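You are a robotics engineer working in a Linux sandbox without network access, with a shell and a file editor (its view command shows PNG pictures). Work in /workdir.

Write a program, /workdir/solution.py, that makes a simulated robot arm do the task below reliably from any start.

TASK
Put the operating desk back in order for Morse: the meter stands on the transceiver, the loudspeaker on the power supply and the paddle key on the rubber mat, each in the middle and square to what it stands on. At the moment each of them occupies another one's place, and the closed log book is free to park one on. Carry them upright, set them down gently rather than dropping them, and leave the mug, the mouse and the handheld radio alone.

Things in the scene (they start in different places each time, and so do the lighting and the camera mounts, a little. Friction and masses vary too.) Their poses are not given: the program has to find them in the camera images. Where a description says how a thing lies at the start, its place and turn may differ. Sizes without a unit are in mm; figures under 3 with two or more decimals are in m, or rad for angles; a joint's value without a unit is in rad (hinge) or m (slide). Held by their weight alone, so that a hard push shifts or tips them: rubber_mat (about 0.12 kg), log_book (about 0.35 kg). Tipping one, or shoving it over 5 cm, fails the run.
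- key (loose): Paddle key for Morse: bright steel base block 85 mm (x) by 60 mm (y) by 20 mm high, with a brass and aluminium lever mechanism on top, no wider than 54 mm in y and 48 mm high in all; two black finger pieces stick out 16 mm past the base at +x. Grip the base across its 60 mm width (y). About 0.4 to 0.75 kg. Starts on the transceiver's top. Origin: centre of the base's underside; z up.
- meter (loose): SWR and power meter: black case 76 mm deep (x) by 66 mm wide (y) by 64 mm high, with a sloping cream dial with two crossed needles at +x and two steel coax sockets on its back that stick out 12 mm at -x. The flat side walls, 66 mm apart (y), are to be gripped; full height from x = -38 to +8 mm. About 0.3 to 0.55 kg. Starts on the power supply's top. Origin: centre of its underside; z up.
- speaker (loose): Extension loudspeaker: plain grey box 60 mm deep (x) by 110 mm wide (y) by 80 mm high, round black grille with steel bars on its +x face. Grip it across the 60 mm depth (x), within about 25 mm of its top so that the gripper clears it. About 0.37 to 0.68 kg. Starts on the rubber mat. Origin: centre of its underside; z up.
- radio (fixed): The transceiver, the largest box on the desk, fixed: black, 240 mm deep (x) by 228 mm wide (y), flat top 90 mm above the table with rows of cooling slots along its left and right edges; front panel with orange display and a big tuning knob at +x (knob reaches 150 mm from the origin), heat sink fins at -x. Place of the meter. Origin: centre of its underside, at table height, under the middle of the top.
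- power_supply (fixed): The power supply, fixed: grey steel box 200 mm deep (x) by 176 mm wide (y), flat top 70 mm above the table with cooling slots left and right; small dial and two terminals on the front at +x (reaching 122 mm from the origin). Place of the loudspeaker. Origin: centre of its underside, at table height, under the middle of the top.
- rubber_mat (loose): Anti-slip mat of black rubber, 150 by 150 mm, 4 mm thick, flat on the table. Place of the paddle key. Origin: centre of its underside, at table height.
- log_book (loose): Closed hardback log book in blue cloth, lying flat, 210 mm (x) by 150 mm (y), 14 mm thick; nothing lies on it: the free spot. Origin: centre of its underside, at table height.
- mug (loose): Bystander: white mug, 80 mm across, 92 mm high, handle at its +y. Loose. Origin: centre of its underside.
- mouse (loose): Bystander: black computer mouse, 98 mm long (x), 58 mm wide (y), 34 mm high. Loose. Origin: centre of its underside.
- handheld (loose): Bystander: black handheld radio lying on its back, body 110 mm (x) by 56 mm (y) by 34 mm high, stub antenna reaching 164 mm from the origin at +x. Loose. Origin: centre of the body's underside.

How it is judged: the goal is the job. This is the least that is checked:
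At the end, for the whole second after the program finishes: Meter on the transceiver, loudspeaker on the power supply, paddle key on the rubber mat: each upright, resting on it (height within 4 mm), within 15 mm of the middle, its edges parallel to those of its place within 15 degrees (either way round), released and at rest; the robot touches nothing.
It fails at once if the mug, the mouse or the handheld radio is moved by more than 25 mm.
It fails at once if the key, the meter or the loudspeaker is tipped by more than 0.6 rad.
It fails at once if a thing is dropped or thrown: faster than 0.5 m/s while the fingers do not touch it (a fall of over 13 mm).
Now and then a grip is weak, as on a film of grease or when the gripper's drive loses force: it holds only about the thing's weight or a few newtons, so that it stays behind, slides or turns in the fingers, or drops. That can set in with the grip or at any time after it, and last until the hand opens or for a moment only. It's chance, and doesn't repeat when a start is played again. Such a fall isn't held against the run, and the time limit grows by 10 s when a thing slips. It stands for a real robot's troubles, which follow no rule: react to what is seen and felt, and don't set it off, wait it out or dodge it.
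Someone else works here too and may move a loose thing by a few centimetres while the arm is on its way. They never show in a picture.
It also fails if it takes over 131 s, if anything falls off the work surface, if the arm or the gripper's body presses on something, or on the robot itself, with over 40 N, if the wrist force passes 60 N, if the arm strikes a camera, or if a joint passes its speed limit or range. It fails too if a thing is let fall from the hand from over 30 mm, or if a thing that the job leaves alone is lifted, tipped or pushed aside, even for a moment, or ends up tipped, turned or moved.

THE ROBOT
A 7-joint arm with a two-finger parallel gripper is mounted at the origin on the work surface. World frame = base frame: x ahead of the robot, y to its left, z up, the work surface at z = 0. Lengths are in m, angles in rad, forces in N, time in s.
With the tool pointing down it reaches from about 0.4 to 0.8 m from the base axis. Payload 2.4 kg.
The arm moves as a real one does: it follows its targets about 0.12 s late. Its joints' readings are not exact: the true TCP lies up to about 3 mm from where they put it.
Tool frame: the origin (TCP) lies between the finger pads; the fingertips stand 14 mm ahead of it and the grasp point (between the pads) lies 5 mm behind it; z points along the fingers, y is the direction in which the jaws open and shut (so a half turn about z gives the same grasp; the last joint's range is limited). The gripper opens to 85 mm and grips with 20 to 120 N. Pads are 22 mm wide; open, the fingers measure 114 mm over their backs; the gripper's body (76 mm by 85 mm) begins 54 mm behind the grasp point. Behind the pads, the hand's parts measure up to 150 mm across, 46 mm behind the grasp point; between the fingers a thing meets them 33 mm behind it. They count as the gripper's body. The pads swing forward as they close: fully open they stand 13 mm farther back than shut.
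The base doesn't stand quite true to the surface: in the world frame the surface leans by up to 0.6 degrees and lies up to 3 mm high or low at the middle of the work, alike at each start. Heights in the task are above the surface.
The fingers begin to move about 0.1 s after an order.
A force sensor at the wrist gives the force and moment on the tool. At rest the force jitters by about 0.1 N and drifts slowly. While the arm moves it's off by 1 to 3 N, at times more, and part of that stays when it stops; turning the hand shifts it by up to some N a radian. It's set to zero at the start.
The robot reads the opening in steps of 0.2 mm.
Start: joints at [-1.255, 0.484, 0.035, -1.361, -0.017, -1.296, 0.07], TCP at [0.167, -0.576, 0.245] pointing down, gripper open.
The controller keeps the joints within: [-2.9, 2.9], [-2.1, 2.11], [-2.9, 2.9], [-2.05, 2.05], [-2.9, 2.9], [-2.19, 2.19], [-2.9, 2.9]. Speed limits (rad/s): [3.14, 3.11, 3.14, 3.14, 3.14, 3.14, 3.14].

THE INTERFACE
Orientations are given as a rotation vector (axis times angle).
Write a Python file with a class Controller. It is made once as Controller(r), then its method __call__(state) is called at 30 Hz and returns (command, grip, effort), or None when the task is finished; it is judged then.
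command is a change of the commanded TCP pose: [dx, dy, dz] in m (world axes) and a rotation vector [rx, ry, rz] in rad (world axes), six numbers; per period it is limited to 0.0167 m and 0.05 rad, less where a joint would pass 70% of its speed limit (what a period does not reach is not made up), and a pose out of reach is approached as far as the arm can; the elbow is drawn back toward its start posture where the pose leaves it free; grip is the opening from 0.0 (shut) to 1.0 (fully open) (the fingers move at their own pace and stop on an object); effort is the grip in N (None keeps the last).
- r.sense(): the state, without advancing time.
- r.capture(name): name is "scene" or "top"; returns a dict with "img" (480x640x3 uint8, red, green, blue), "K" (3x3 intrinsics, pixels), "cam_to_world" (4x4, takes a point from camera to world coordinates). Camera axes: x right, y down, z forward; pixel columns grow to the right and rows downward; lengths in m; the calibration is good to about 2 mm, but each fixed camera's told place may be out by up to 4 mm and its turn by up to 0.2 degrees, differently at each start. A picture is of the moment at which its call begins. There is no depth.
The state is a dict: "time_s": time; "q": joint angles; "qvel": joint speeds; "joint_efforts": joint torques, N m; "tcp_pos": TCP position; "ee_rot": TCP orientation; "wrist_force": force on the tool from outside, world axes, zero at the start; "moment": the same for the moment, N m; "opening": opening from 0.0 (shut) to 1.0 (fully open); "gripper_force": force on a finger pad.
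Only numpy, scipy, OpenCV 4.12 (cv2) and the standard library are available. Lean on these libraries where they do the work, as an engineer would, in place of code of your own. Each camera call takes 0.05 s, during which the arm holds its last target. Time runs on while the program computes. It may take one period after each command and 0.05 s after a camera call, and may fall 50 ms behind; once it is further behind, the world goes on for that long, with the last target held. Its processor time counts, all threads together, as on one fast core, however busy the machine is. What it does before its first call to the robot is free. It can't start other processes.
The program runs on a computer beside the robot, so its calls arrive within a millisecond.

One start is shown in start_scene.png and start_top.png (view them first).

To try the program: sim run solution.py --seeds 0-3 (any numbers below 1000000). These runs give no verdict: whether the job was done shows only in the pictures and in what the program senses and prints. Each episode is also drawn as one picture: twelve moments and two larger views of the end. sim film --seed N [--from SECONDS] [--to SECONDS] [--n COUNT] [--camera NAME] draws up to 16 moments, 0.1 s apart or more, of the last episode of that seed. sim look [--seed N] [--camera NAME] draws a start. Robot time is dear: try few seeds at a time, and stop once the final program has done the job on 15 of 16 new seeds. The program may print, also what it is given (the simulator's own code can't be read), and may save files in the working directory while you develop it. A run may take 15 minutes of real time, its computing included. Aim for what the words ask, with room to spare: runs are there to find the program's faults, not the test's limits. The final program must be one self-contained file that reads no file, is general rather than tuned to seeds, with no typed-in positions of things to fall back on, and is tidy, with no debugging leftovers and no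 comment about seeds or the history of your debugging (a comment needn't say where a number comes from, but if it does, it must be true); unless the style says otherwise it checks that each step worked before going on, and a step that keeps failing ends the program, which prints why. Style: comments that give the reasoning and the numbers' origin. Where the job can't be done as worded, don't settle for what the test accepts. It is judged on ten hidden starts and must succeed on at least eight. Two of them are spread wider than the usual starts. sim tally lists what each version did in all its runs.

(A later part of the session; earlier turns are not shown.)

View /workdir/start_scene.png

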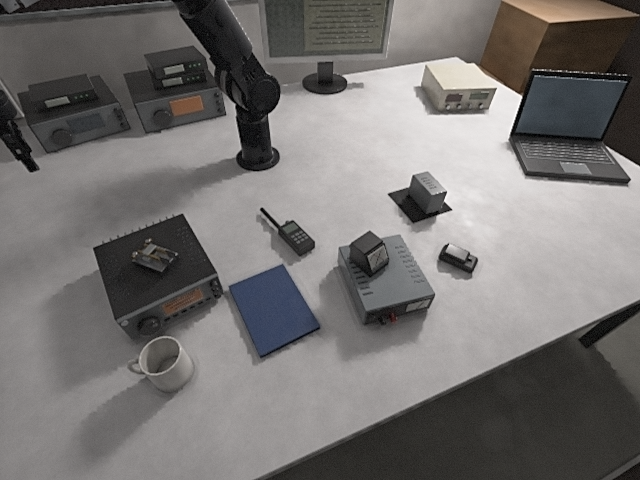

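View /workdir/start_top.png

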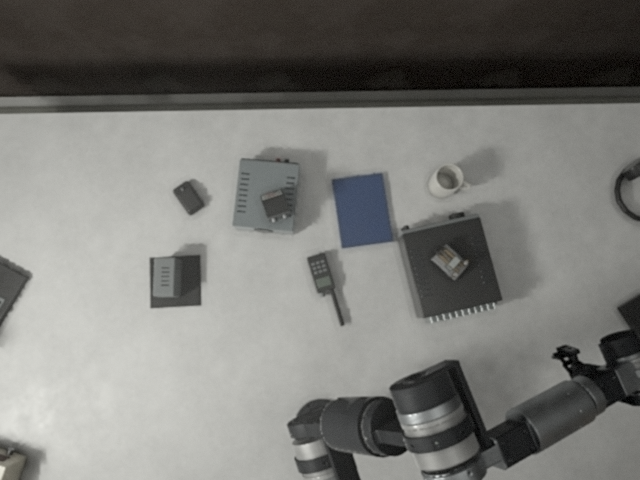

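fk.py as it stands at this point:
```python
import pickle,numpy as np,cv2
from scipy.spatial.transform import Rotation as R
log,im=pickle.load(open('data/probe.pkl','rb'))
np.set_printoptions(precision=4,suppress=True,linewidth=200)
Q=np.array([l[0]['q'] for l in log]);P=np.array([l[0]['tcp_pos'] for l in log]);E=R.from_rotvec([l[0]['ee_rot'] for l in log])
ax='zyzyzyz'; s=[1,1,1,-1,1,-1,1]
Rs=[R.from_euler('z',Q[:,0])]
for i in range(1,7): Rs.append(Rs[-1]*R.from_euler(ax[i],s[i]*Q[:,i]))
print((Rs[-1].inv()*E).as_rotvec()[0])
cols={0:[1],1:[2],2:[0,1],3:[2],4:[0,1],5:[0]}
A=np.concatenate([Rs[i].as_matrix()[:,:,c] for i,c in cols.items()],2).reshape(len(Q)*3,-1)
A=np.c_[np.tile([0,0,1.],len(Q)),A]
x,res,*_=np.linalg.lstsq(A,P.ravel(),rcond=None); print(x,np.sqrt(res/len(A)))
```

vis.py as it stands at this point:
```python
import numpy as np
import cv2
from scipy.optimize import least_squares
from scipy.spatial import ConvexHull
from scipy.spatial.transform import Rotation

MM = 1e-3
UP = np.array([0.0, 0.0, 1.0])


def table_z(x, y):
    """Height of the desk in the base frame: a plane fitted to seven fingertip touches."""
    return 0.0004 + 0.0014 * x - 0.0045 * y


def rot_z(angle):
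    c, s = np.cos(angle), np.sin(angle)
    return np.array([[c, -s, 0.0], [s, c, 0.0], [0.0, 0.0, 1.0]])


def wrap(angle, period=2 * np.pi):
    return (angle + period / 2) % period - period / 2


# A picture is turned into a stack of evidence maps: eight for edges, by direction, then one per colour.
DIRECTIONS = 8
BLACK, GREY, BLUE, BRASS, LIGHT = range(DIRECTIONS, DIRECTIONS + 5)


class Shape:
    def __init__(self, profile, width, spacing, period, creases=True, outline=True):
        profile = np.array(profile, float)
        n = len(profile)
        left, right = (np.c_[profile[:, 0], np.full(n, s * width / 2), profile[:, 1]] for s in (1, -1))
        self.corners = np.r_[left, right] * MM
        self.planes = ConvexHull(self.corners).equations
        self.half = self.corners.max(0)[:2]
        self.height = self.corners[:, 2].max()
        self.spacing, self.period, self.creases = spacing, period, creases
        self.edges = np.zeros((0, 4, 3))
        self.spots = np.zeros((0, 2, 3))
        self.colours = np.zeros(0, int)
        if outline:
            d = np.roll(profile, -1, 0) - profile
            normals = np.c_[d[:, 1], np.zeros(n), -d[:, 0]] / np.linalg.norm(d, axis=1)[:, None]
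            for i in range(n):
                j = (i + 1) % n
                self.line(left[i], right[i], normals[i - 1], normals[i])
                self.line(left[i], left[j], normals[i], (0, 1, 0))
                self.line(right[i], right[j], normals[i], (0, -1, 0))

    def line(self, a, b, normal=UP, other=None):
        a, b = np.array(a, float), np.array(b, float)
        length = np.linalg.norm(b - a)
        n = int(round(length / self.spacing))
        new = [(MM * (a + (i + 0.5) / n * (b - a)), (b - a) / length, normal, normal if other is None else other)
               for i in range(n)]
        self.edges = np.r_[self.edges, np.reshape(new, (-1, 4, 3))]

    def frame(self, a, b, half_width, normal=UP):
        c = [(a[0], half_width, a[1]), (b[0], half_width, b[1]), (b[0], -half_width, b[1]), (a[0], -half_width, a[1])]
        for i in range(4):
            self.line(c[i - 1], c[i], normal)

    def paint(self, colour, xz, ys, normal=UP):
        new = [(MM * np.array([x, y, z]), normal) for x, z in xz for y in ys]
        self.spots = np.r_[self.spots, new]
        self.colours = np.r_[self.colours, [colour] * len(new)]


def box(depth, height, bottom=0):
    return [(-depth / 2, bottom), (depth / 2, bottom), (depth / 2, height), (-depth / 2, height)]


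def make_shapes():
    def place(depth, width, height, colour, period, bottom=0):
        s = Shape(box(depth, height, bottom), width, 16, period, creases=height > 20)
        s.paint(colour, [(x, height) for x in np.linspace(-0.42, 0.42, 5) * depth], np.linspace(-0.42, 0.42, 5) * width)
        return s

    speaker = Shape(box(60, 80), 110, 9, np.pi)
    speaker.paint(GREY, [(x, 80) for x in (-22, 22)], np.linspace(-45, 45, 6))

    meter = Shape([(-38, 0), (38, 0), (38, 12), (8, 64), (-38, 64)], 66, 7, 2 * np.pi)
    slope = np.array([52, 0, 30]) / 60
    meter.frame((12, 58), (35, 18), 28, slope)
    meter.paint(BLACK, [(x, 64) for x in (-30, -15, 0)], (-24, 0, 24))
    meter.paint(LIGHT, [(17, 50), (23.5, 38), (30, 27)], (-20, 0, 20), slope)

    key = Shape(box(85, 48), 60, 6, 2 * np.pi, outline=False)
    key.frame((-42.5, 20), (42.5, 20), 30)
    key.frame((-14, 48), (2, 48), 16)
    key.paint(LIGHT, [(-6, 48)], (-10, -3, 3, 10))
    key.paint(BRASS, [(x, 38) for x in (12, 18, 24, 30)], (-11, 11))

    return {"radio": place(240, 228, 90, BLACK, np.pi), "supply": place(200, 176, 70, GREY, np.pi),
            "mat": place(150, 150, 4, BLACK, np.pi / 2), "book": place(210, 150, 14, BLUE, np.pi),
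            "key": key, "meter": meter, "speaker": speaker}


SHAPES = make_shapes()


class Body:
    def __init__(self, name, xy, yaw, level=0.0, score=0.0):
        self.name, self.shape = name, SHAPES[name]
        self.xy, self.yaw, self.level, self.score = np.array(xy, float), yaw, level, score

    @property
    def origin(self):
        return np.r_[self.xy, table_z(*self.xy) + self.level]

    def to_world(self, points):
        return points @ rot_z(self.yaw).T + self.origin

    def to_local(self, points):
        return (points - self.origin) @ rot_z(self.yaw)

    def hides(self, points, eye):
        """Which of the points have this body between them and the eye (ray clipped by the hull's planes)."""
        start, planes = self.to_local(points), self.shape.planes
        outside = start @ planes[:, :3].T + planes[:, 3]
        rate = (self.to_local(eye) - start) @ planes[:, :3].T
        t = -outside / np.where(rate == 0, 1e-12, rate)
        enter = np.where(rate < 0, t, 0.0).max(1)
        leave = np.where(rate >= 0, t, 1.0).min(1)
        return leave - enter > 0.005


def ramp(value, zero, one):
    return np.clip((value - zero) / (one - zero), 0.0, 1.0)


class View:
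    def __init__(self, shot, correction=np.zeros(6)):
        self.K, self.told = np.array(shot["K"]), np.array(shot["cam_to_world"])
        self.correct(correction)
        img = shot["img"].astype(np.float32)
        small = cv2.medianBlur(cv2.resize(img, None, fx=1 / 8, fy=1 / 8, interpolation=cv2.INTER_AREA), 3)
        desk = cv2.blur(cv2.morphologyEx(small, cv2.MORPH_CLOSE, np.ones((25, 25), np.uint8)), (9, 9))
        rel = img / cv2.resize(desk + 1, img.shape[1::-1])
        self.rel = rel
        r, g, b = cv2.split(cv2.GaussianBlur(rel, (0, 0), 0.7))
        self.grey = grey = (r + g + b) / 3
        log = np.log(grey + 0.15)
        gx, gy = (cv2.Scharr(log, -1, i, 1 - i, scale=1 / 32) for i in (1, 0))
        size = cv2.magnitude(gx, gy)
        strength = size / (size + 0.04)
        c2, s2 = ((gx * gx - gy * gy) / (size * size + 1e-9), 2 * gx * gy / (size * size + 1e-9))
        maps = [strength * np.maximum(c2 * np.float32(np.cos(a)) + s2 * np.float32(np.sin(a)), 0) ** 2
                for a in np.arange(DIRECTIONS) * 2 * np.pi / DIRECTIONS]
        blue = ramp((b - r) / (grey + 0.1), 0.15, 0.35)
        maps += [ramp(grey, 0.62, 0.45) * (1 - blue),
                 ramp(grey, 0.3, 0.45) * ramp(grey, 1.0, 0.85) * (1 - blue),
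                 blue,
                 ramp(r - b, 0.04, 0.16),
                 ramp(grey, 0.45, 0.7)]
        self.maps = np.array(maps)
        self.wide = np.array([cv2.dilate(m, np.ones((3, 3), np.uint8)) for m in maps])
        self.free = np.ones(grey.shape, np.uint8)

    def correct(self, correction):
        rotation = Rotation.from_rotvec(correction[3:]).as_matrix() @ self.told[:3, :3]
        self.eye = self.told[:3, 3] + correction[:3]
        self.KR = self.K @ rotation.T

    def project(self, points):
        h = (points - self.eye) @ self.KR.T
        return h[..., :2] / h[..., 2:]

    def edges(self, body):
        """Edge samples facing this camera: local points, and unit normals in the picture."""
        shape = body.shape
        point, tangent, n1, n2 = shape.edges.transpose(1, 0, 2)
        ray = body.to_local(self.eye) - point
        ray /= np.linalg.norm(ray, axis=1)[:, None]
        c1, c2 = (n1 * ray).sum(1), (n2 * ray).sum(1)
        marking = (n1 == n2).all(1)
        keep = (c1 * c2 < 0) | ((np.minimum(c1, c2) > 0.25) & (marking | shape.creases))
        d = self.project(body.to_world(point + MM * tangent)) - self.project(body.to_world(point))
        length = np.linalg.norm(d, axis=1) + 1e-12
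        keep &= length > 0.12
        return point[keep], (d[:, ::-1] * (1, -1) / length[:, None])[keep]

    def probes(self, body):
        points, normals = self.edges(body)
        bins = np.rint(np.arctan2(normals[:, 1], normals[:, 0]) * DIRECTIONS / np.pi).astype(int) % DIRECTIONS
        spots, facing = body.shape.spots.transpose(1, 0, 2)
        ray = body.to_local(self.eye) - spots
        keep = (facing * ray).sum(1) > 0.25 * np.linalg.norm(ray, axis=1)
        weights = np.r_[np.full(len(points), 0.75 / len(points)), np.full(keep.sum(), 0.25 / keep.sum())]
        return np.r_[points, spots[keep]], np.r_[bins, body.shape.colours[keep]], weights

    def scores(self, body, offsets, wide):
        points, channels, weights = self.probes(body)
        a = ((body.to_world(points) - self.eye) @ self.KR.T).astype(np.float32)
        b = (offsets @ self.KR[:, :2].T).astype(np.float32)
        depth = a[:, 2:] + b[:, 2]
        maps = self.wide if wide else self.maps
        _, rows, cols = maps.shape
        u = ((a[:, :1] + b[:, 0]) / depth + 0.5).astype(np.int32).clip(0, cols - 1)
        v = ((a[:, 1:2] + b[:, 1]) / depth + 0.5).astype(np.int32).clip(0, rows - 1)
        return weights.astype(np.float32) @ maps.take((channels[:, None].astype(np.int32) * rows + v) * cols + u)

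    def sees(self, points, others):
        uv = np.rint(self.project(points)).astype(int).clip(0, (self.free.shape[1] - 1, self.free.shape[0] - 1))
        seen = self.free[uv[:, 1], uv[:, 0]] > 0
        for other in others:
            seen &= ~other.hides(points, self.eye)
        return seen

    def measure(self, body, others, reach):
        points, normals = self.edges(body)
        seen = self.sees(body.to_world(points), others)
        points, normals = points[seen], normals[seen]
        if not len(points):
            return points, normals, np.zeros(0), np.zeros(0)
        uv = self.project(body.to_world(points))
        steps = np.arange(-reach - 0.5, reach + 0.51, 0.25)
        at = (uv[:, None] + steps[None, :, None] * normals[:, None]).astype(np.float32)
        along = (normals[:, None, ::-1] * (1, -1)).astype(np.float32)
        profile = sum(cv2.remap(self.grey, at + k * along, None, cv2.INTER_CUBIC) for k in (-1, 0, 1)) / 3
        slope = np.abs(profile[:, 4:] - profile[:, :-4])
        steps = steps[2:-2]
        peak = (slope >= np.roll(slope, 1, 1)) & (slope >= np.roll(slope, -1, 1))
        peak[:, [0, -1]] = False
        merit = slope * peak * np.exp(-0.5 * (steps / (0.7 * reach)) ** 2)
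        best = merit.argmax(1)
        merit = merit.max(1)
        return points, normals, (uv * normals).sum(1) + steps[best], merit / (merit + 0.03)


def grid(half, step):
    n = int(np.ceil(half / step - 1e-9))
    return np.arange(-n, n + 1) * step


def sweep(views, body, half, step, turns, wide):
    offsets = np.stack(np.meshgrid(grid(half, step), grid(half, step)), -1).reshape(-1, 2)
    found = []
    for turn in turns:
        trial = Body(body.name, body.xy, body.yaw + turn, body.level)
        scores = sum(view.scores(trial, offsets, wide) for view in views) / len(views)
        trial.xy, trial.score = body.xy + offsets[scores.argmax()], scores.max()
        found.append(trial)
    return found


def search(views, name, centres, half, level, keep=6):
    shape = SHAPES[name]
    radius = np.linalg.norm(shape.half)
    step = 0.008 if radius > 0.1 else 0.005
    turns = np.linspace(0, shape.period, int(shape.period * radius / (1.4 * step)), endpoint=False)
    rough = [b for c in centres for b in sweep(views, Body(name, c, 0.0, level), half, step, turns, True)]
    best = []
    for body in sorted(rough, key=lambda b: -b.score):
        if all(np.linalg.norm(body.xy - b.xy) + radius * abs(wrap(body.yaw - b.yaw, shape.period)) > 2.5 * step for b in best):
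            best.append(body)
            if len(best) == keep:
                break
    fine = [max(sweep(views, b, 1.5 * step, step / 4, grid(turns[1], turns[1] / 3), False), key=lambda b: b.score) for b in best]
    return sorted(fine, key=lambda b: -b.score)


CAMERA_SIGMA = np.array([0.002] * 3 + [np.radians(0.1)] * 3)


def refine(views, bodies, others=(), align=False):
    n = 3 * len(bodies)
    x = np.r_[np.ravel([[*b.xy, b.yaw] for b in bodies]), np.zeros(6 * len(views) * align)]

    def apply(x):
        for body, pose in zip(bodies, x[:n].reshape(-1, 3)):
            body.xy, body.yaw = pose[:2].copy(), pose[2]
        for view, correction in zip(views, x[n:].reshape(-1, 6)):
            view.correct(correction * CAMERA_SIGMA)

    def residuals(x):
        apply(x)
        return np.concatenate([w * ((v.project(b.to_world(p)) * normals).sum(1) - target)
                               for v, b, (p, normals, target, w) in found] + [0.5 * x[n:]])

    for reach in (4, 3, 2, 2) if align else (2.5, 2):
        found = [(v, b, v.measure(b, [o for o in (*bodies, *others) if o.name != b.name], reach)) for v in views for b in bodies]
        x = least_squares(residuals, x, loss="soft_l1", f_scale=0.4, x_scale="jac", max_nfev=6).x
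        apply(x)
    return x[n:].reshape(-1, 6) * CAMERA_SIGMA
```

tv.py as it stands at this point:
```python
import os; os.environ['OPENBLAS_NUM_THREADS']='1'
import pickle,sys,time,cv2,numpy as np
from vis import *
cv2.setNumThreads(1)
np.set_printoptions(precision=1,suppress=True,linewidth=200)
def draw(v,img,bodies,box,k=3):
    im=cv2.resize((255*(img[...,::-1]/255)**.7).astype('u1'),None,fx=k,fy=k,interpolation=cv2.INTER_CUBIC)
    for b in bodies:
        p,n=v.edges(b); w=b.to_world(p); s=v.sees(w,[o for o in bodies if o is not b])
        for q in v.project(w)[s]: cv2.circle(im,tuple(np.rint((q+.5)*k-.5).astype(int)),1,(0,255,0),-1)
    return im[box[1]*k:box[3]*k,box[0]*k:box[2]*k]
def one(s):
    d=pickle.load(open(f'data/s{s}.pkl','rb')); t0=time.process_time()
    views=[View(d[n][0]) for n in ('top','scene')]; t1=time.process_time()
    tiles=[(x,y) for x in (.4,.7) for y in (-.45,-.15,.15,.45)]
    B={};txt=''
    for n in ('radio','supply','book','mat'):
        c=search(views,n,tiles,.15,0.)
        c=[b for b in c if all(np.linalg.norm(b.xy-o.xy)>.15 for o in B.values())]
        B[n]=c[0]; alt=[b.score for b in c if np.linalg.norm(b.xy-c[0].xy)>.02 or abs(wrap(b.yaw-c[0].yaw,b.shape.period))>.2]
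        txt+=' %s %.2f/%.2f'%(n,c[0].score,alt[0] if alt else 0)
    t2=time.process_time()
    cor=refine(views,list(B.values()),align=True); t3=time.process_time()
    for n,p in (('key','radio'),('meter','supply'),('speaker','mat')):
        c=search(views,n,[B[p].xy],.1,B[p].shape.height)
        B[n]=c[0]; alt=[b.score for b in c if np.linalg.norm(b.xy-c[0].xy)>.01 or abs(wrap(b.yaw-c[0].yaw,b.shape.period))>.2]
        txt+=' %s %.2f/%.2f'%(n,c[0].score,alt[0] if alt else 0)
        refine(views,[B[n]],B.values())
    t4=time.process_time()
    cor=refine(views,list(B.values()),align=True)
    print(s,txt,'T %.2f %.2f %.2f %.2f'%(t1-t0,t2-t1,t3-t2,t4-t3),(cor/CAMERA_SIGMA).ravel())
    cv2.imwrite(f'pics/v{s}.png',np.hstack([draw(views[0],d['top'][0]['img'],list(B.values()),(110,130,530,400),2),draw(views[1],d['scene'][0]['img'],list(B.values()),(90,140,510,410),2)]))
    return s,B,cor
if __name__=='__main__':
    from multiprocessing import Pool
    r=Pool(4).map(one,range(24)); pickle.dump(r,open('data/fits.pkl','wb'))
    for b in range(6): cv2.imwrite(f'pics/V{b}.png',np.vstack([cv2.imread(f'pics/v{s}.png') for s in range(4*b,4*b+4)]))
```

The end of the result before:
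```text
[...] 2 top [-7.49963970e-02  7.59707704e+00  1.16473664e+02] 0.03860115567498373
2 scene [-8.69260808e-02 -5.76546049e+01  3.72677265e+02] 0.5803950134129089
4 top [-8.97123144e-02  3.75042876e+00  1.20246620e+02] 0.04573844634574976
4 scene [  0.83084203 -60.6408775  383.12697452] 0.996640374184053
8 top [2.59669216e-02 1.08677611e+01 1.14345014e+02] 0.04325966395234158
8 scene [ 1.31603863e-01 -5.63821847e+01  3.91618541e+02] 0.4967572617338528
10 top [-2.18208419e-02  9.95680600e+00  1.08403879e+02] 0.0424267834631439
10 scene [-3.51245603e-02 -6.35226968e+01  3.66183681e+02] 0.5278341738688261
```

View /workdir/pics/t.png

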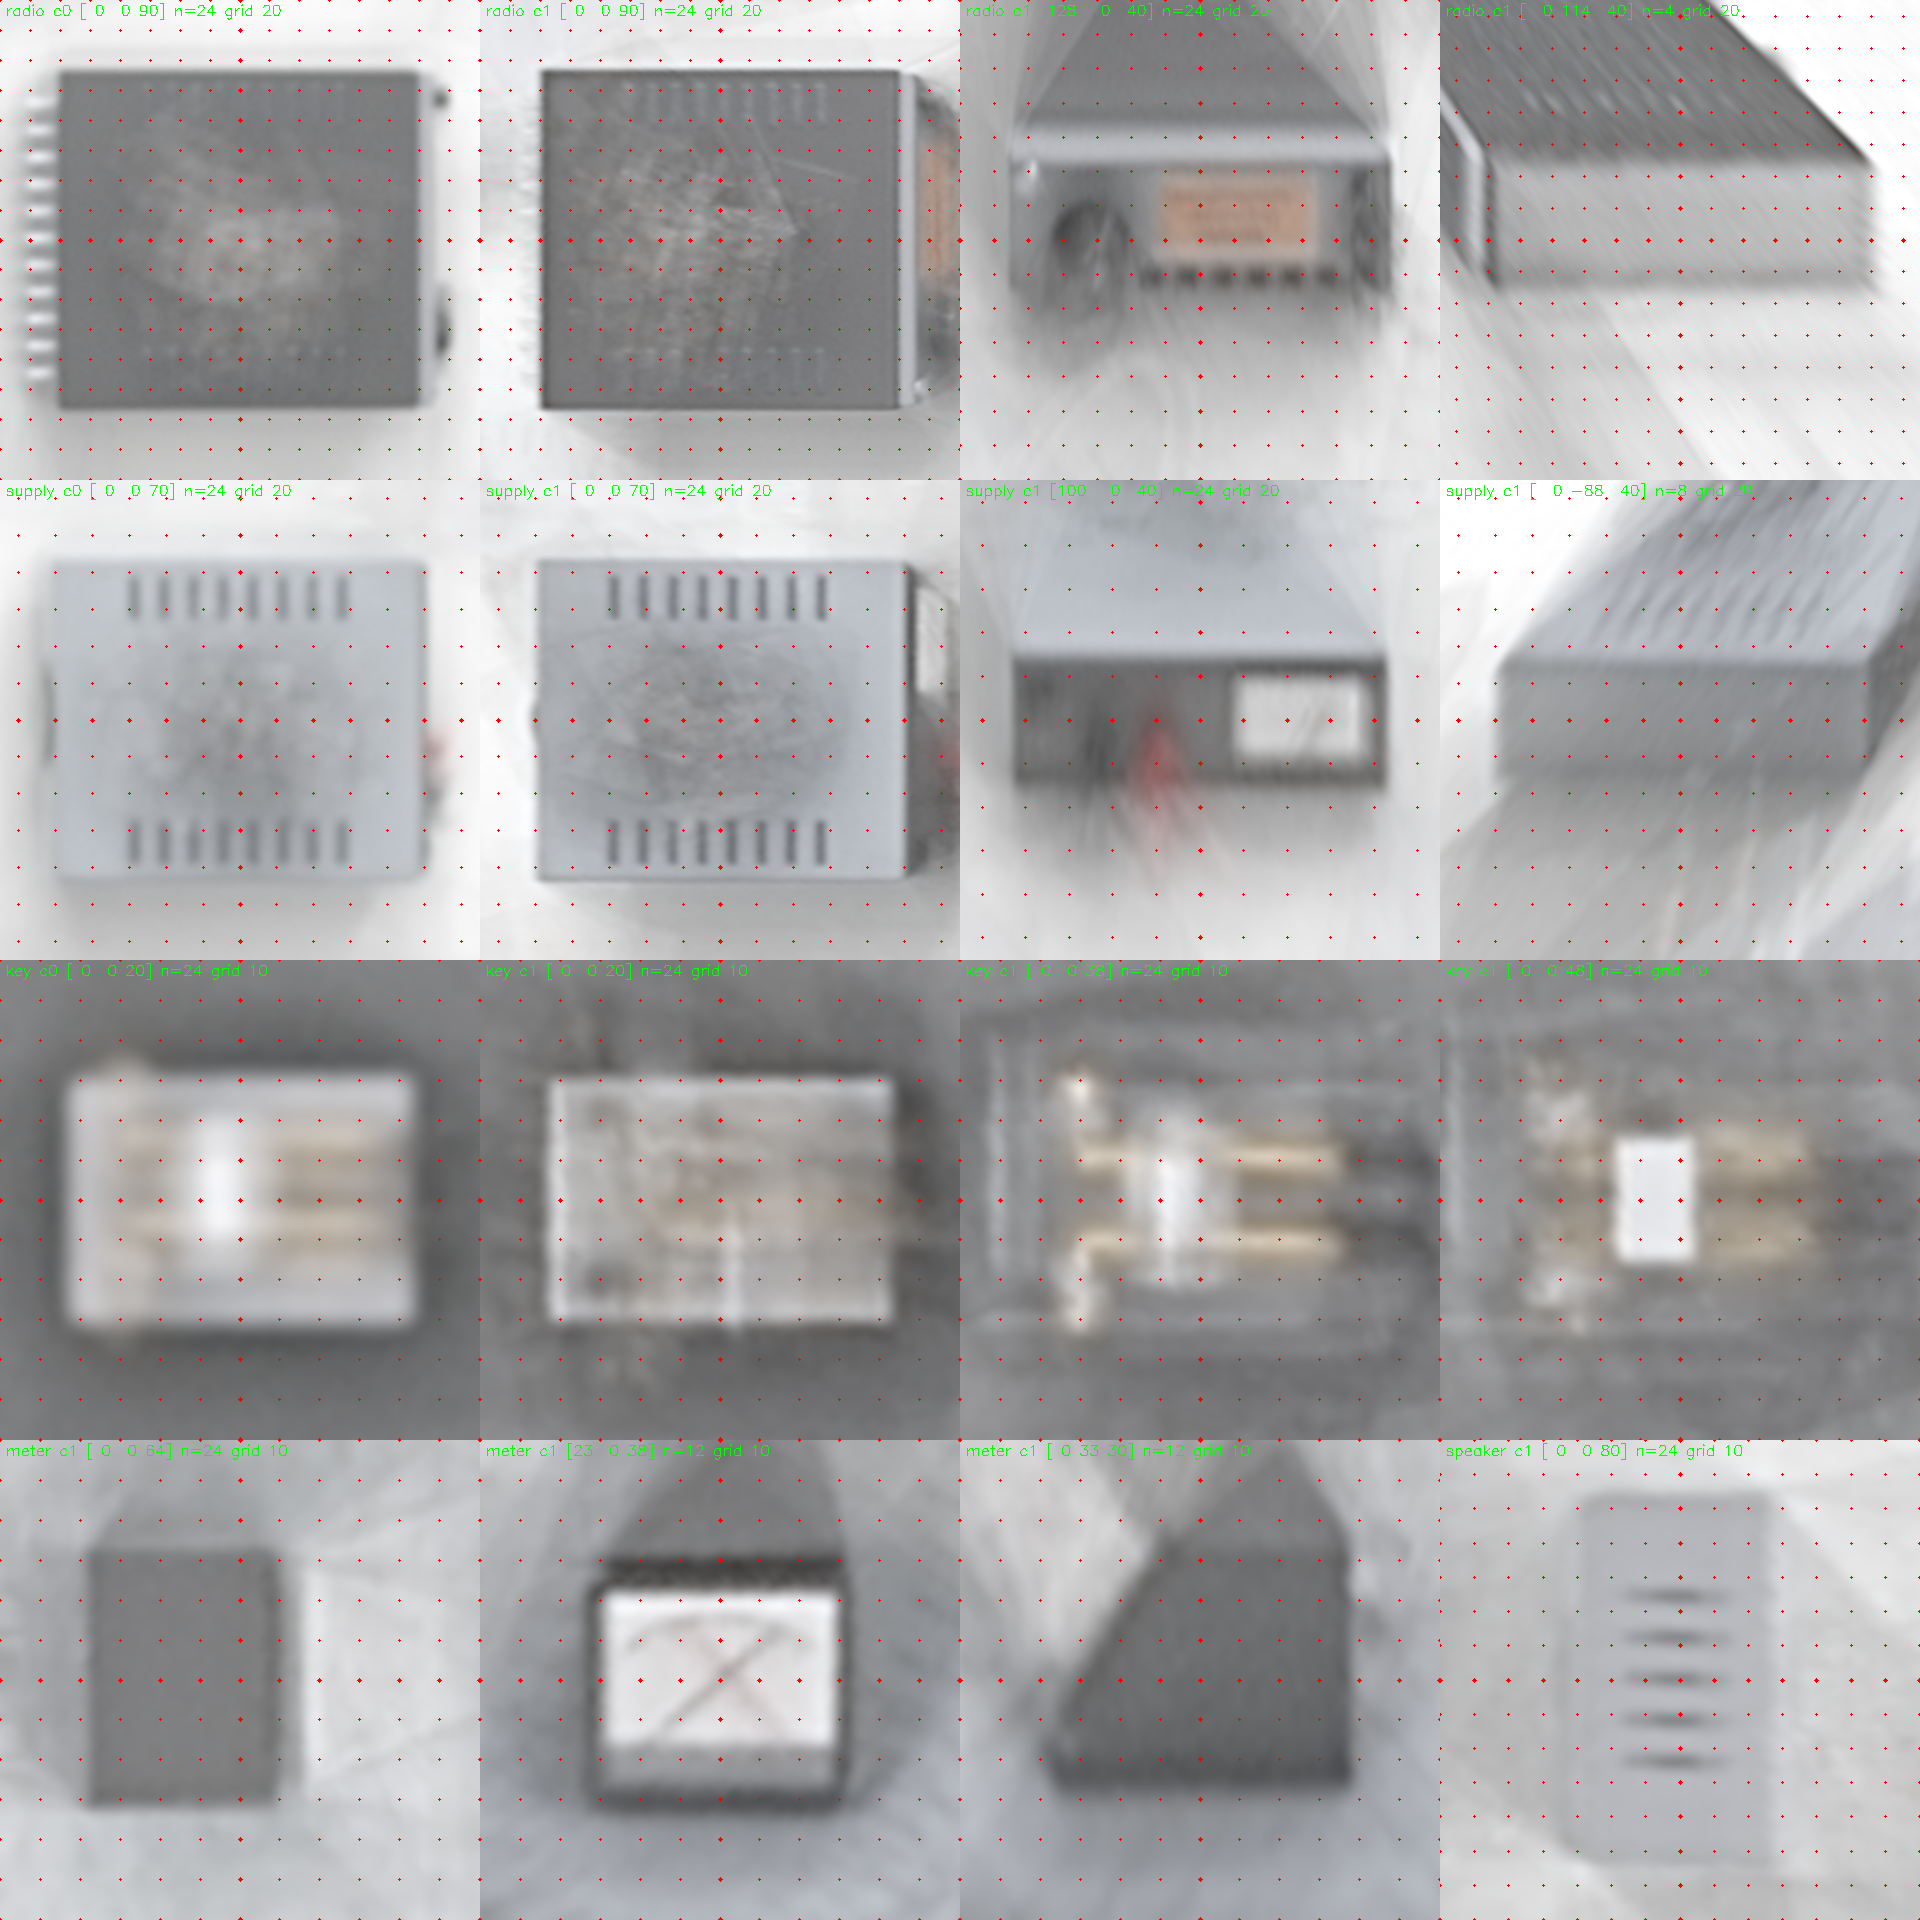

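```bash
cd /workdir; cat > lag.py <<'E'
import pickle,numpy as np
from scipy.optimize import least_squares
log,im=pickle.load(open('data/probe.pkl','rb'))
t=np.array([l[0]['time_s'] for l in log]);P=np.array([l[0]['tcp_pos'] for l in log]);C=np.array([l[1] for l in log]);F=np.array([l[0]['wrist_force'] for l in log])
np.set_printoptions(precision=2,suppress=True,linewidth=200)
# FIR from command to position
n=10; rows=[i for i in range(n,len(t)) if abs(t[i]-t[i-n]-n/30)<.002]
A=np.vstack([np.array([C[i-k]-C[i-n] for k in range(n)]).T for i in rows]); b=np.concatenate([P[i]-C[i-n] for i in rows])
print(np.linalg.lstsq(np.r_[A,2e-3*np.eye(n)],np.r_[b,np.zeros(n)],rcond=None)[0])
i=np.argmax(F[:,2]>15)
for k in range(i-45,i+10): print('%.2f'%t[k],C[k,2]*1e3//.1/10,P[k,2]*1e3//.1/10,F[k])
E
python3 lag.py
python3 - <<'E'
import re
s=open('/workdir/vis.py').read()
a=s.index('    def line(');b=s.index('SHAPES = make')
s=s[:a]+'''    def line(self, a, b, normal=UP, other=None):
        """Add an edge between the faces `normal` and `other`, or a marking on the one face."""
        a, b = np.array(a, float), np.array(b, float)
        length = np.linalg.norm(b - a)
        n = int(round(length / self.spacing))
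        new = [(MM * (a + (i + 0.5) / n * (b - a)), (b - a) / length, normal, normal if other is None else other)
               for i in range(n)]
        self.edges = np.r_[self.edges, np.reshape(new, (-1, 4, 3))]

    def frame(self, xz0, xz1, y0, y1, normal=UP):
        """Add the four edges of a rectangle that spans y0..y1."""
        c = [(xz0[0], y0, xz0[1]), (xz1[0], y0, xz1[1]), (xz1[0], y1, xz1[1]), (xz0[0], y1, xz0[1])]
        for i in range(4):
            self.line(c[i - 1], c[i], normal)

    def paint(self, colour, xzs, ys, normal=UP):
        """Add spots of known colour; they tell things of like outline apart, and front from back."""
        new = [(MM * np.array([x, y, z]), normal) for x, z in xzs for y in ys]
        self.spots = np.r_[self.spots, new]
        self.colours = np.r_[self.colours, [colour] * len(new)]


def box(depth, height, bottom=0):
    return [(-depth / 2, bottom), (depth / 2, bottom), (depth / 2, height), (-depth / 2, height)]


def make_shapes():
    """Outer sizes are the task's; feet, dials, slots and levers were measured in rectified pictures."""
    front = (1, 0, 0)

    def block(depth, width, height, colour, period, bottom=0):
        shape = Shape(box(depth, height, bottom), width, min(16, width / 6), period, creases=height > 40)
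        spread = np.linspace(-0.42, 0.42, 4)
        shape.paint(colour, [(x, height) for x in spread * depth], spread * width)
        return shape

    radio = block(240, 228, 90, BLACK, 2 * np.pi, bottom=10)
    radio.paint(BRASS, [(130, 38), (130, 52), (130, 66)], (-15, 10, 35, 60), front)
    radio.paint(GREY, [(125, 88)], np.linspace(-100, 100, 6))

    supply = block(200, 176, 70, GREY, 2 * np.pi, bottom=8)
    supply.paint(SLOT, [(x, 70) for x in np.linspace(-56, 56, 8)], (-67, 67))
    supply.paint(BLACK, [(100, 40), (100, 60)], (-70, -35, 0), front)

    handheld = block(110, 56, 34, BLACK, 2 * np.pi)
    handheld.paint(BLACK, [(x, 17) for x in np.linspace(70, 155, 8)], (ANTENNA_Y,))

    mug = Shape(box(80, 92), 80, 10, 0.1, outline=False)
    rim = [(38.5 * np.cos(a), 38.5 * np.sin(a), 92) for a in np.linspace(0, 2 * np.pi, 25)]
    for a, b in zip(rim, rim[1:]):
        mug.line(a, b)
    mug.paint(LIGHT, [(-38, 92), (38, 92)], (0,))
    mug.paint(LIGHT, [(0, 92)], (-38, 38))

    speaker = Shape(box(60, 80), 110, 9, np.pi)
    speaker.paint(GREY, [(-22, 80), (22, 80)], np.linspace(-45, 45, 5))
    speaker.paint(SLOT, [(-7, 80), (7, 80)], np.linspace(-24, 24, 5))

    meter = Shape([(-38, 0), (38, 0), (38, 12), (8, 64), (-38, 64)], 66, 7, 2 * np.pi)
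    slope = (0.87, 0, 0.5)
    meter.frame((12, 57), (31, 24), -29, 29, slope)
    meter.paint(BLACK, [(x, 64) for x in (-30, -15, 0)], (-24, 0, 24))
    meter.paint(LIGHT, [(16, 50), (21.5, 40.5), (27, 31)], (-20, 0, 20), slope)

    # The key's polished sides mirror what it stands on, so only its upward faces are used.
    key = Shape(box(85, 48), 60, 6, 2 * np.pi, outline=False)
    key.frame((-42.5, 20), (42.5, 20), -30, 30)
    key.frame((-16, 48), (4, 48), -15.5, 15.5)
    key.paint(LIGHT, [(-10, 48), (-2, 48)], (-9, 0, 9))
    key.paint(BRASS, [(x, 38) for x in (-25, 13, 19, 25, 31)], (-10.5, 10.5))

    return {"radio": radio, "supply": supply, "mat": block(150, 150, 4, BLACK, np.pi / 2),
            "book": block(210, 150, 14, BLUE, np.pi), "mouse": block(98, 58, 34, BLACK, np.pi),
            "handheld": handheld, "mug": mug, "key": key, "meter": meter, "speaker": speaker}


'''+s[b:]
s=s.replace('BLACK, GREY, BLUE, BRASS, LIGHT = range(DIRECTIONS, DIRECTIONS + 5)','BLACK, GREY, BLUE, BRASS, LIGHT, SLOT = range(DIRECTIONS, DIRECTIONS + 6)\nANTENNA_Y=17')
s=s.replace("ramp(grey, 0.45, 0.7)]","ramp(grey, 0.45, 0.7),\n                 ramp(cv2.morphologyEx(log, cv2.MORPH_BLACKHAT, np.ones((3, 3), np.uint8)), 0.01, 0.06)]")
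s=s.replace("self.rel = rel\n","self.rel = rel\n        self.light = cv2.GaussianBlur(rel.mean(2) ** GAMMA, (0, 0), 0.6)\n")
s=s.replace("cv2.remap(self.grey,","cv2.remap(self.light,").replace("        steps = steps[2:-2]\n","        steps = steps[2:-2]\n        contrast = np.abs(np.diff(np.abs([profile[:, 4:], profile[:, :-4]]) ** (1 / GAMMA), axis=0)[0])\n").replace("merit = slope * peak","merit = contrast * peak")
s=s.replace("MM = 1e-3","import os\nGAMMA=float(os.environ.get('G',2.2))\nMM = 1e-3")
s=s.replace("int(shape.period * radius / (1.4 * step)), endpoint","max(2, int(shape.period * radius / (1.4 * step))), endpoint")
open('/workdir/vis.py','w').write(s)
s=open('/workdir/tv.py').read()
s=s.replace("    cor=refine(views,list(B.values()),align=True)\n","""    cor=refine(views,list(B.values()),align=True)
    for n in ('handheld','mouse','mug'):
        c=search(views,n,tiles,.15,0.,keep=30)
        c=[b for b in c if all((np.abs(o.to_local(b.origin)[:2])>o.shape.half+.02).any() for o in B.values())]
        if not c: txt+=' NO '+n; continue
        B[n]=c[0]; alt=[b.score for b in c if np.linalg.norm(b.xy-c[0].xy)>.03]
        txt+=' %s %.2f/%.2f'%(n,c[0].score,alt[0] if alt else 0)
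""").replace("(t1-t0,t2-t1,t3-t2,t4-t3)","(t1-t0,t2-t1,t4-t3,time.process_time()-t4)")
s+="    C=np.array([x[2]/CAMERA_SIGMA for x in r]); print(C.mean(0),C.std(0))\n"
open('/workdir/tv.py','w').write(s)
E
python3 tv.py
```

```text
[ 0.01 -0.    0.17  0.31  0.32  0.21  0.05 -0.08 -0.1   0.23]
23.70 25.5 27.9 [ 0.52 -0.58  0.28]
23.73 25.2 27.5 [ 0.66 -0.57  0.14]
23.77 24.9 27.1 [ 0.75 -0.46 -0.03]
23.80 24.6 26.6 [ 0.6  -0.4   0.01]
23.83 24.3 26.2 [ 0.57 -0.35 -0.02]
23.87 24.0 25.8 [ 0.65 -0.19  0.08]
23.90 23.7 25.4 [ 0.7  -0.22  0.38]
23.93 23.4 25.0 [ 0.71 -0.04  0.34]
23.97 23.1 24.7 [ 0.43 -0.31  0.26]
24.00 22.8 24.3 [ 0.56 -0.45  0.  ]
24.03 22.5 24.0 [ 0.5  -0.38 -0.09]
24.07 22.2 23.7 [ 0.52 -0.19  0.1 ]
24.10 21.9 23.3 [ 0.37 -0.38  0.04]
24.13 21.6 23.0 [ 0.34 -0.17  0.22]
24.17 21.3 22.7 [ 0.45 -0.21  0.12]
24.20 21.0 22.4 [ 0.4  -0.24  0.29]
24.23 20.7 22.1 [ 0.29 -0.24  0.14]
24.27 20.4 21.8 [ 0.39 -0.48  0.31]
24.30 20.1 21.5 [ 0.27 -0.67  0.24]
24.33 19.8 21.2 [ 0.54 -0.52  0.38]
24.37 19.5 20.9 [ 0.65 -0.44  0.26]
24.40 19.2 20.6 [ 0.39 -0.58  0.22]
24.43 18.9 20.3 [ 0.48 -0.44  0.36]
24.47 18.6 20.0 [ 0.46 -0.51  0.4 ]
24.50 18.3 19.7 [ 0.76 -0.48  0.33]
24.53 18.0 19.4 [ 0.48 -0.31  0.49]
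24.57 17.7 19.1 [ 0.54 -0.45  0.37]
24.60 17.4 18.8 [ 0.46 -0.65  0.5 ]
24.63 17.1 18.5 [ 0.57 -0.36  0.53]
24.67 16.8 18.2 [ 0.61 -0.32  0.52]
24.70 16.5 17.9 [ 0.59 -0.32  0.77]
24.73 16.2 17.6 [ 0.73 -0.3   0.78]
24.77 15.9 17.3 [ 0.56 -0.14  0.56]
24.80 15.6 17.0 [ 0.43 -0.16  0.53]
24.83 15.3 16.7 [ 0.37 -0.03  0.41]
24.87 15.0 16.4 [ 0.23 -0.15  0.49]
24.90 14.7 16.1 [ 0.46 -0.14  0.26]
24.93 14.4 15.8 [ 0.55 -0.24  0.11]
24.97 14.1 15.5 [ 0.59 -0.02 -0.05]
25.00 13.8 15.2 [ 0.56 -0.2   0.06]
25.03 13.5 14.9 [ 0.6  -0.39  0.09]
25.07 13.2 14.6 [ 0.23 -0.53  0.  ]
25.10 12.9 14.3 [ 0.12 -0.43  0.32]
25.13 12.6 14.0 [ 0.46 -0.23  0.3 ]
25.17 12.3 13.7 [ 0.46  0.01 -0.01]
25.20 12.0 13.6 [-1.88  0.33 18.3 ]
25.23 12.0 13.6 [-2.06  0.92 20.46]
25.27 12.0 13.6 [-2.43  0.55 20.3 ]
25.30 12.0 13.6 [-2.62  0.36 20.95]
25.33 12.0 13.6 [-2.78  0.33 21.37]
25.37 12.0 13.6 [-2.82  0.23 21.18]
25.40 12.0 13.6 [-2.96  0.23 21.11]
25.43 12.0 13.6 [-2.95  0.19 21.12]
25.47 12.0 13.6 [-2.94  0.2  21.13]
25.60 12.2 13.6 [-2.95  0.06 21.11]
6  radio 0.66/0.66 supply 0.55/0.55 book 0.70/0.41 mat 0.68/0.00 key 0.64/0.51 meter 0.58/0.43 speaker 0.55/0.38 handheld 0.66/0.44 mouse 0.57/0.00 mug 0.67/0.39 T 0.16 3.25 0.27 1.87 [ 0.   0.3  2.1  0.5 -0.4  0.  -0.  -0.3  1.2  0.1  0.1  0.2]
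7  radio 0.68/0.67 supply 0.58/0.57 book 0.69/0.39 mat 0.68/0.44 key 0.65/0.49 meter 0.62/0.43 speaker 0.62/0.40 handheld 0.71/0.00 mouse 0.54/0.00 mug 0.72/0.45 T 0.05 2.95 0.29 1.80 [-0.2  0.6  3.6  0.1  0.3  0.2  0.2 -0.6  1.3  0.6 -0.6  0.1]
10  radio 0.64/0.63 supply 0.52/0.52 book 0.69/0.41 mat 0.75/0.00 key 0.63/0.49 meter 0.57/0.39 speaker 0.66/0.46 handheld 0.65/0.42 mouse 0.54/0.00 mug 0.73/0.00 T 0.06 3.27 0.33 2.17 [ 0.1  1.1  3.6 -0.2  0.4  1.2 -0.1 -1.   3.8  0.2 -1.2 -0.3]
11  radio 0.65/0.63 supply 0.58/0.57 book 0.77/0.45 mat 0.73/0.00 key 0.60/0.48 meter 0.68/0.45 speaker 0.65/0.40 handheld 0.72/0.00 mouse 0.56/0.00 mug 0.70/0.39 T 0.06 3.30 0.35 2.63 [ 0.3  0.2  1.5 -1.3  0.1 -0.4 -0.3 -0.2  2.2 -0.7 -0.1  0.6]
16  radio 0.61/0.59 supply 0.48/0.48 book 0.66/0.40 mat 0.68/0.00 key 0.69/0.59 meter 0.65/0.46 speaker 0.68/0.42 handheld 0.64/0.55 mouse 0.50/0.00 mug 0.71/0.42 T 0.07 3.61 0.30 2.21 [ 0.4  0.4  3.8  3.   0.1  1.9 -0.4 -0.4  4.3  1.1 -1.1 -0.5]
17  radio 0.56/0.53 supply 0.55/0.55 book 0.65/0.42 mat 0.66/0.00 key 0.58/0.47 meter 0.63/0.48 speaker 0.66/0.40 handheld 0.68/0.53 mouse 0.58/0.00 mug 0.68/0.42 T 0.06 3.73 0.32 2.26 [ 0.7  0.   2.7  0.3 -0.8  1.  -0.7 -0.   1.3  3.4  0.6 -0.6]
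4  radio 0.62/0.62 supply 0.57/0.57 book 0.74/0.00 mat 0.73/0.00 key 0.59/0.49 meter 0.62/0.48 speaker 0.60/0.34 handheld 0.69/0.41 mouse 0.55/0.00 mug 0.71/0.39 T 0.13 3.13 0.27 1.93 [-0.3 -1.6  2.8  4.6 -0.9  0.3  0.3  1.7  0.5  0.4 -0.7 -3.6]
5  radio 0.68/0.67 supply 0.57/0.56 book 0.80/0.49 mat 0.69/0.00 key 0.52/0.45 meter 0.65/0.48 speaker 0.64/0.42 handheld 0.70/0.00 mouse 0.51/0.00 mug 0.71/0.40 T 0.06 2.85 0.27 2.01 [-0.1 -0.2  0.9 -0.5 -0.2 -0.7  0.1  0.2  0.5  0.4 -0.1  0.4]
8  radio 0.60/0.58 supply 0.52/0.51 book 0.77/0.47 mat 0.66/0.00 key 0.62/0.48 meter 0.65/0.45 speaker 0.63/0.52 handheld 0.60/0.44 mouse 0.57/0.00 mug 0.69/0.40 T 0.06 3.68 0.33 2.72 [ 0.3  0.6  3.4 -0.1  0.4  0.3 -0.3 -0.6  3.1  1.1  0.4  0.1]
9  radio 0.64/0.63 supply 0.56/0.55 book 0.74/0.45 mat 0.68/0.00 key 0.55/0.47 meter 0.66/0.53 speaker 0.68/0.45 handheld 0.72/0.42 mouse 0.52/0.00 mug 0.72/0.41 T 0.06 3.91 0.34 2.31 [-1.1  0.1  3.9  0.9  1.9  0.8  1.1 -0.   1.6  0.3 -0.2 -1.1]
18  radio 0.61/0.59 supply 0.50/0.50 book 0.76/0.43 mat 0.76/0.00 key 0.52/0.47 meter 0.62/0.42 speaker 0.68/0.47 handheld 0.71/0.46 mouse 0.53/0.44 mug 0.70/0.34 T 0.06 3.92 0.36 2.36 [ 0.1 -0.2  5.5  0.2  0.5 -0.3 -0.1  0.2  3.7 -0.4 -0.6  0.2]
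19  radio 0.59/0.58 supply 0.55/0.54 book 0.77/0.44 mat 0.63/0.00 key 0.58/0.48 meter 0.63/0.44 speaker 0.55/0.35 handheld 0.70/0.00 mouse 0.53/0.00 mug 0.70/0.38 T 0.06 3.76 0.33 2.40 [-0.4 -1.1  3.4  1.7  1.6 -1.1  0.4  1.1  1.5  1.3 -1.   0.1]
0  radio 0.59/0.57 supply 0.52/0.51 book 0.69/0.41 mat 0.64/0.00 key 0.65/0.52 meter 0.65/0.44 speaker 0.60/0.47 handheld 0.69/0.46 mouse 0.51/0.00 mug 0.71/0.37 T 0.15 3.43 0.30 1.95 [-0.2 -0.   3.8  0.3  2.   0.5  0.2  0.   1.3  0.7 -2.7 -0.7]
1  radio 0.55/0.52 supply 0.49/0.49 book 0.63/0.39 mat 0.63/0.00 key 0.59/0.48 meter 0.64/0.48 speaker 0.68/0.45 handheld 0.69/0.47 mouse 0.54/0.00 mug 0.65/0.38 T 0.05 3.45 0.32 2.10 [ 0.5  0.1  0.9 -2.9 -0.2 -0.1 -0.5 -0.1  4.1 -0.4 -1.2  0.3]
12  radio 0.64/0.61 supply 0.53/0.53 book 0.66/0.41 mat 0.72/0.00 key 0.67/0.61 meter 0.60/0.49 speaker 0.67/0.41 handheld 0.66/0.47 mouse 0.53/0.00 mug 0.68/0.42 T 0.07 3.81 0.34 2.12 [-0.4  0.1  2.2  0.2 -0.1  0.5  0.4 -0.1  2.5  2.3  0.3 -0.5]
13  radio 0.62/0.62 supply 0.54/0.53 book 0.77/0.44 mat 0.72/0.00 key 0.61/0.49 meter 0.59/0.49 speaker 0.70/0.38 handheld 0.70/0.44 mouse 0.57/0.00 mug 0.68/0.39 T 0.06 3.95 0.35 2.36 [-1.8  0.4  2.   0.   0.2 -0.2  1.8 -0.4  2.1  2.  -0.4  0.3]
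20  radio 0.67/0.65 supply 0.62/0.61 book 0.74/0.44 mat 0.77/0.00 key 0.56/0.46 meter 0.57/0.44 speaker 0.69/0.42 handheld 0.71/0.43 mouse 0.58/0.00 mug 0.71/0.36 T 0.09 3.47 0.37 2.23 [ 0.1  0.8 -0.1  0.4 -0.1 -0.2 -0.1 -0.8  0.5  2.3  0.2  0.8]
21  radio 0.64/0.63 supply 0.52/0.51 book 0.73/0.43 mat 0.73/0.00 key 0.63/0.48 meter 0.64/0.44 speaker 0.67/0.39 handheld 0.68/0.00 mouse 0.51/0.00 mug 0.71/0.38 T 0.07 4.34 0.36 2.32 [-0.8 -1.   0.9 -0.9  0.7 -0.7  0.8  1.1  0.3 -1.4  0.  -0. ]
2  radio 0.65/0.63 supply 0.59/0.58 book 0.78/0.46 mat 0.67/0.00 key 0.65/0.57 meter 0.65/0.53 speaker 0.68/0.40 handheld 0.71/0.53 mouse 0.57/0.00 mug 0.72/0.42 T 0.16 3.40 0.28 2.11 [-1.1 -0.7  2.5  1.2  2.8 -0.1  1.1  0.7  3.1 -1.5  1.  -0.4]
3  radio 0.71/0.71 supply 0.60/0.60 book 0.78/0.45 mat 0.71/0.00 key 0.57/0.44 meter 0.66/0.50 speaker 0.65/0.38 handheld 0.71/0.48 mouse 0.57/0.00 mug 0.71/0.40 T 0.06 3.63 0.30 2.28 [-0.7 -0.4  2.2  1.6  0.9  0.2  0.7  0.4  2.4 -0.4  1.2 -0.8]
14  radio 0.68/0.66 supply 0.55/0.55 book 0.74/0.41 mat 0.71/0.00 key 0.58/0.47 meter 0.61/0.48 speaker 0.65/0.39 handheld 0.71/0.00 mouse 0.56/0.00 mug 0.69/0.35 T 0.06 3.88 0.31 2.18 [ 0.  -1.   0.2 -0.4  0.1 -0.5 -0.   1.   1.8 -2.8  0.2  0. ]
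15  radio 0.66/0.66 supply 0.53/0.53 book 0.75/0.40 mat 0.75/0.00 key 0.63/0.51 meter 0.51/0.50 speaker 0.65/0.41 handheld 0.71/0.40 mouse 0.49/0.00 mug 0.70/0.45 T 0.06 3.99 0.33 2.26 [-0.2  0.6  2.4 -2.7  0.3 -0.4  0.2 -0.6  2.3 -1.4  0.2  0.9]
22  radio 0.72/0.71 supply 0.56/0.55 book 0.67/0.39 mat 0.79/0.00 key 0.63/0.49 meter 0.51/0.39 speaker 0.70/0.48 handheld 0.71/0.47 mouse 0.53/0.00 mug 0.71/0.00 T 0.06 4.26 0.36 2.22 [-0.3  0.8  1.  -0.1  1.2  0.8  0.3 -0.8  1.9 -0.4  0.4 -0.3]
23  radio 0.65/0.64 supply 0.54/0.53 book 0.74/0.42 mat 0.71/0.00 key 0.64/0.49 meter 0.58/0.51 speaker 0.66/0.42 handheld 0.70/0.42 mouse 0.52/0.00 mug 0.71/0.37 T 0.06 3.88 0.30 2.35 [-0.5  0.7  2.4  1.1  0.5  0.6  0.5 -0.6  2.  -0.4 -0.3 -0.3]
[[-0.2  0.   2.4  0.3  0.5  0.2]
 [ 0.2 -0.   2.1  0.3 -0.2 -0.2]] [[0.6 0.7 1.3 1.5 0.9 0.7]
 [0.6 0.7 1.1 1.4 0.8 0.9]]
```

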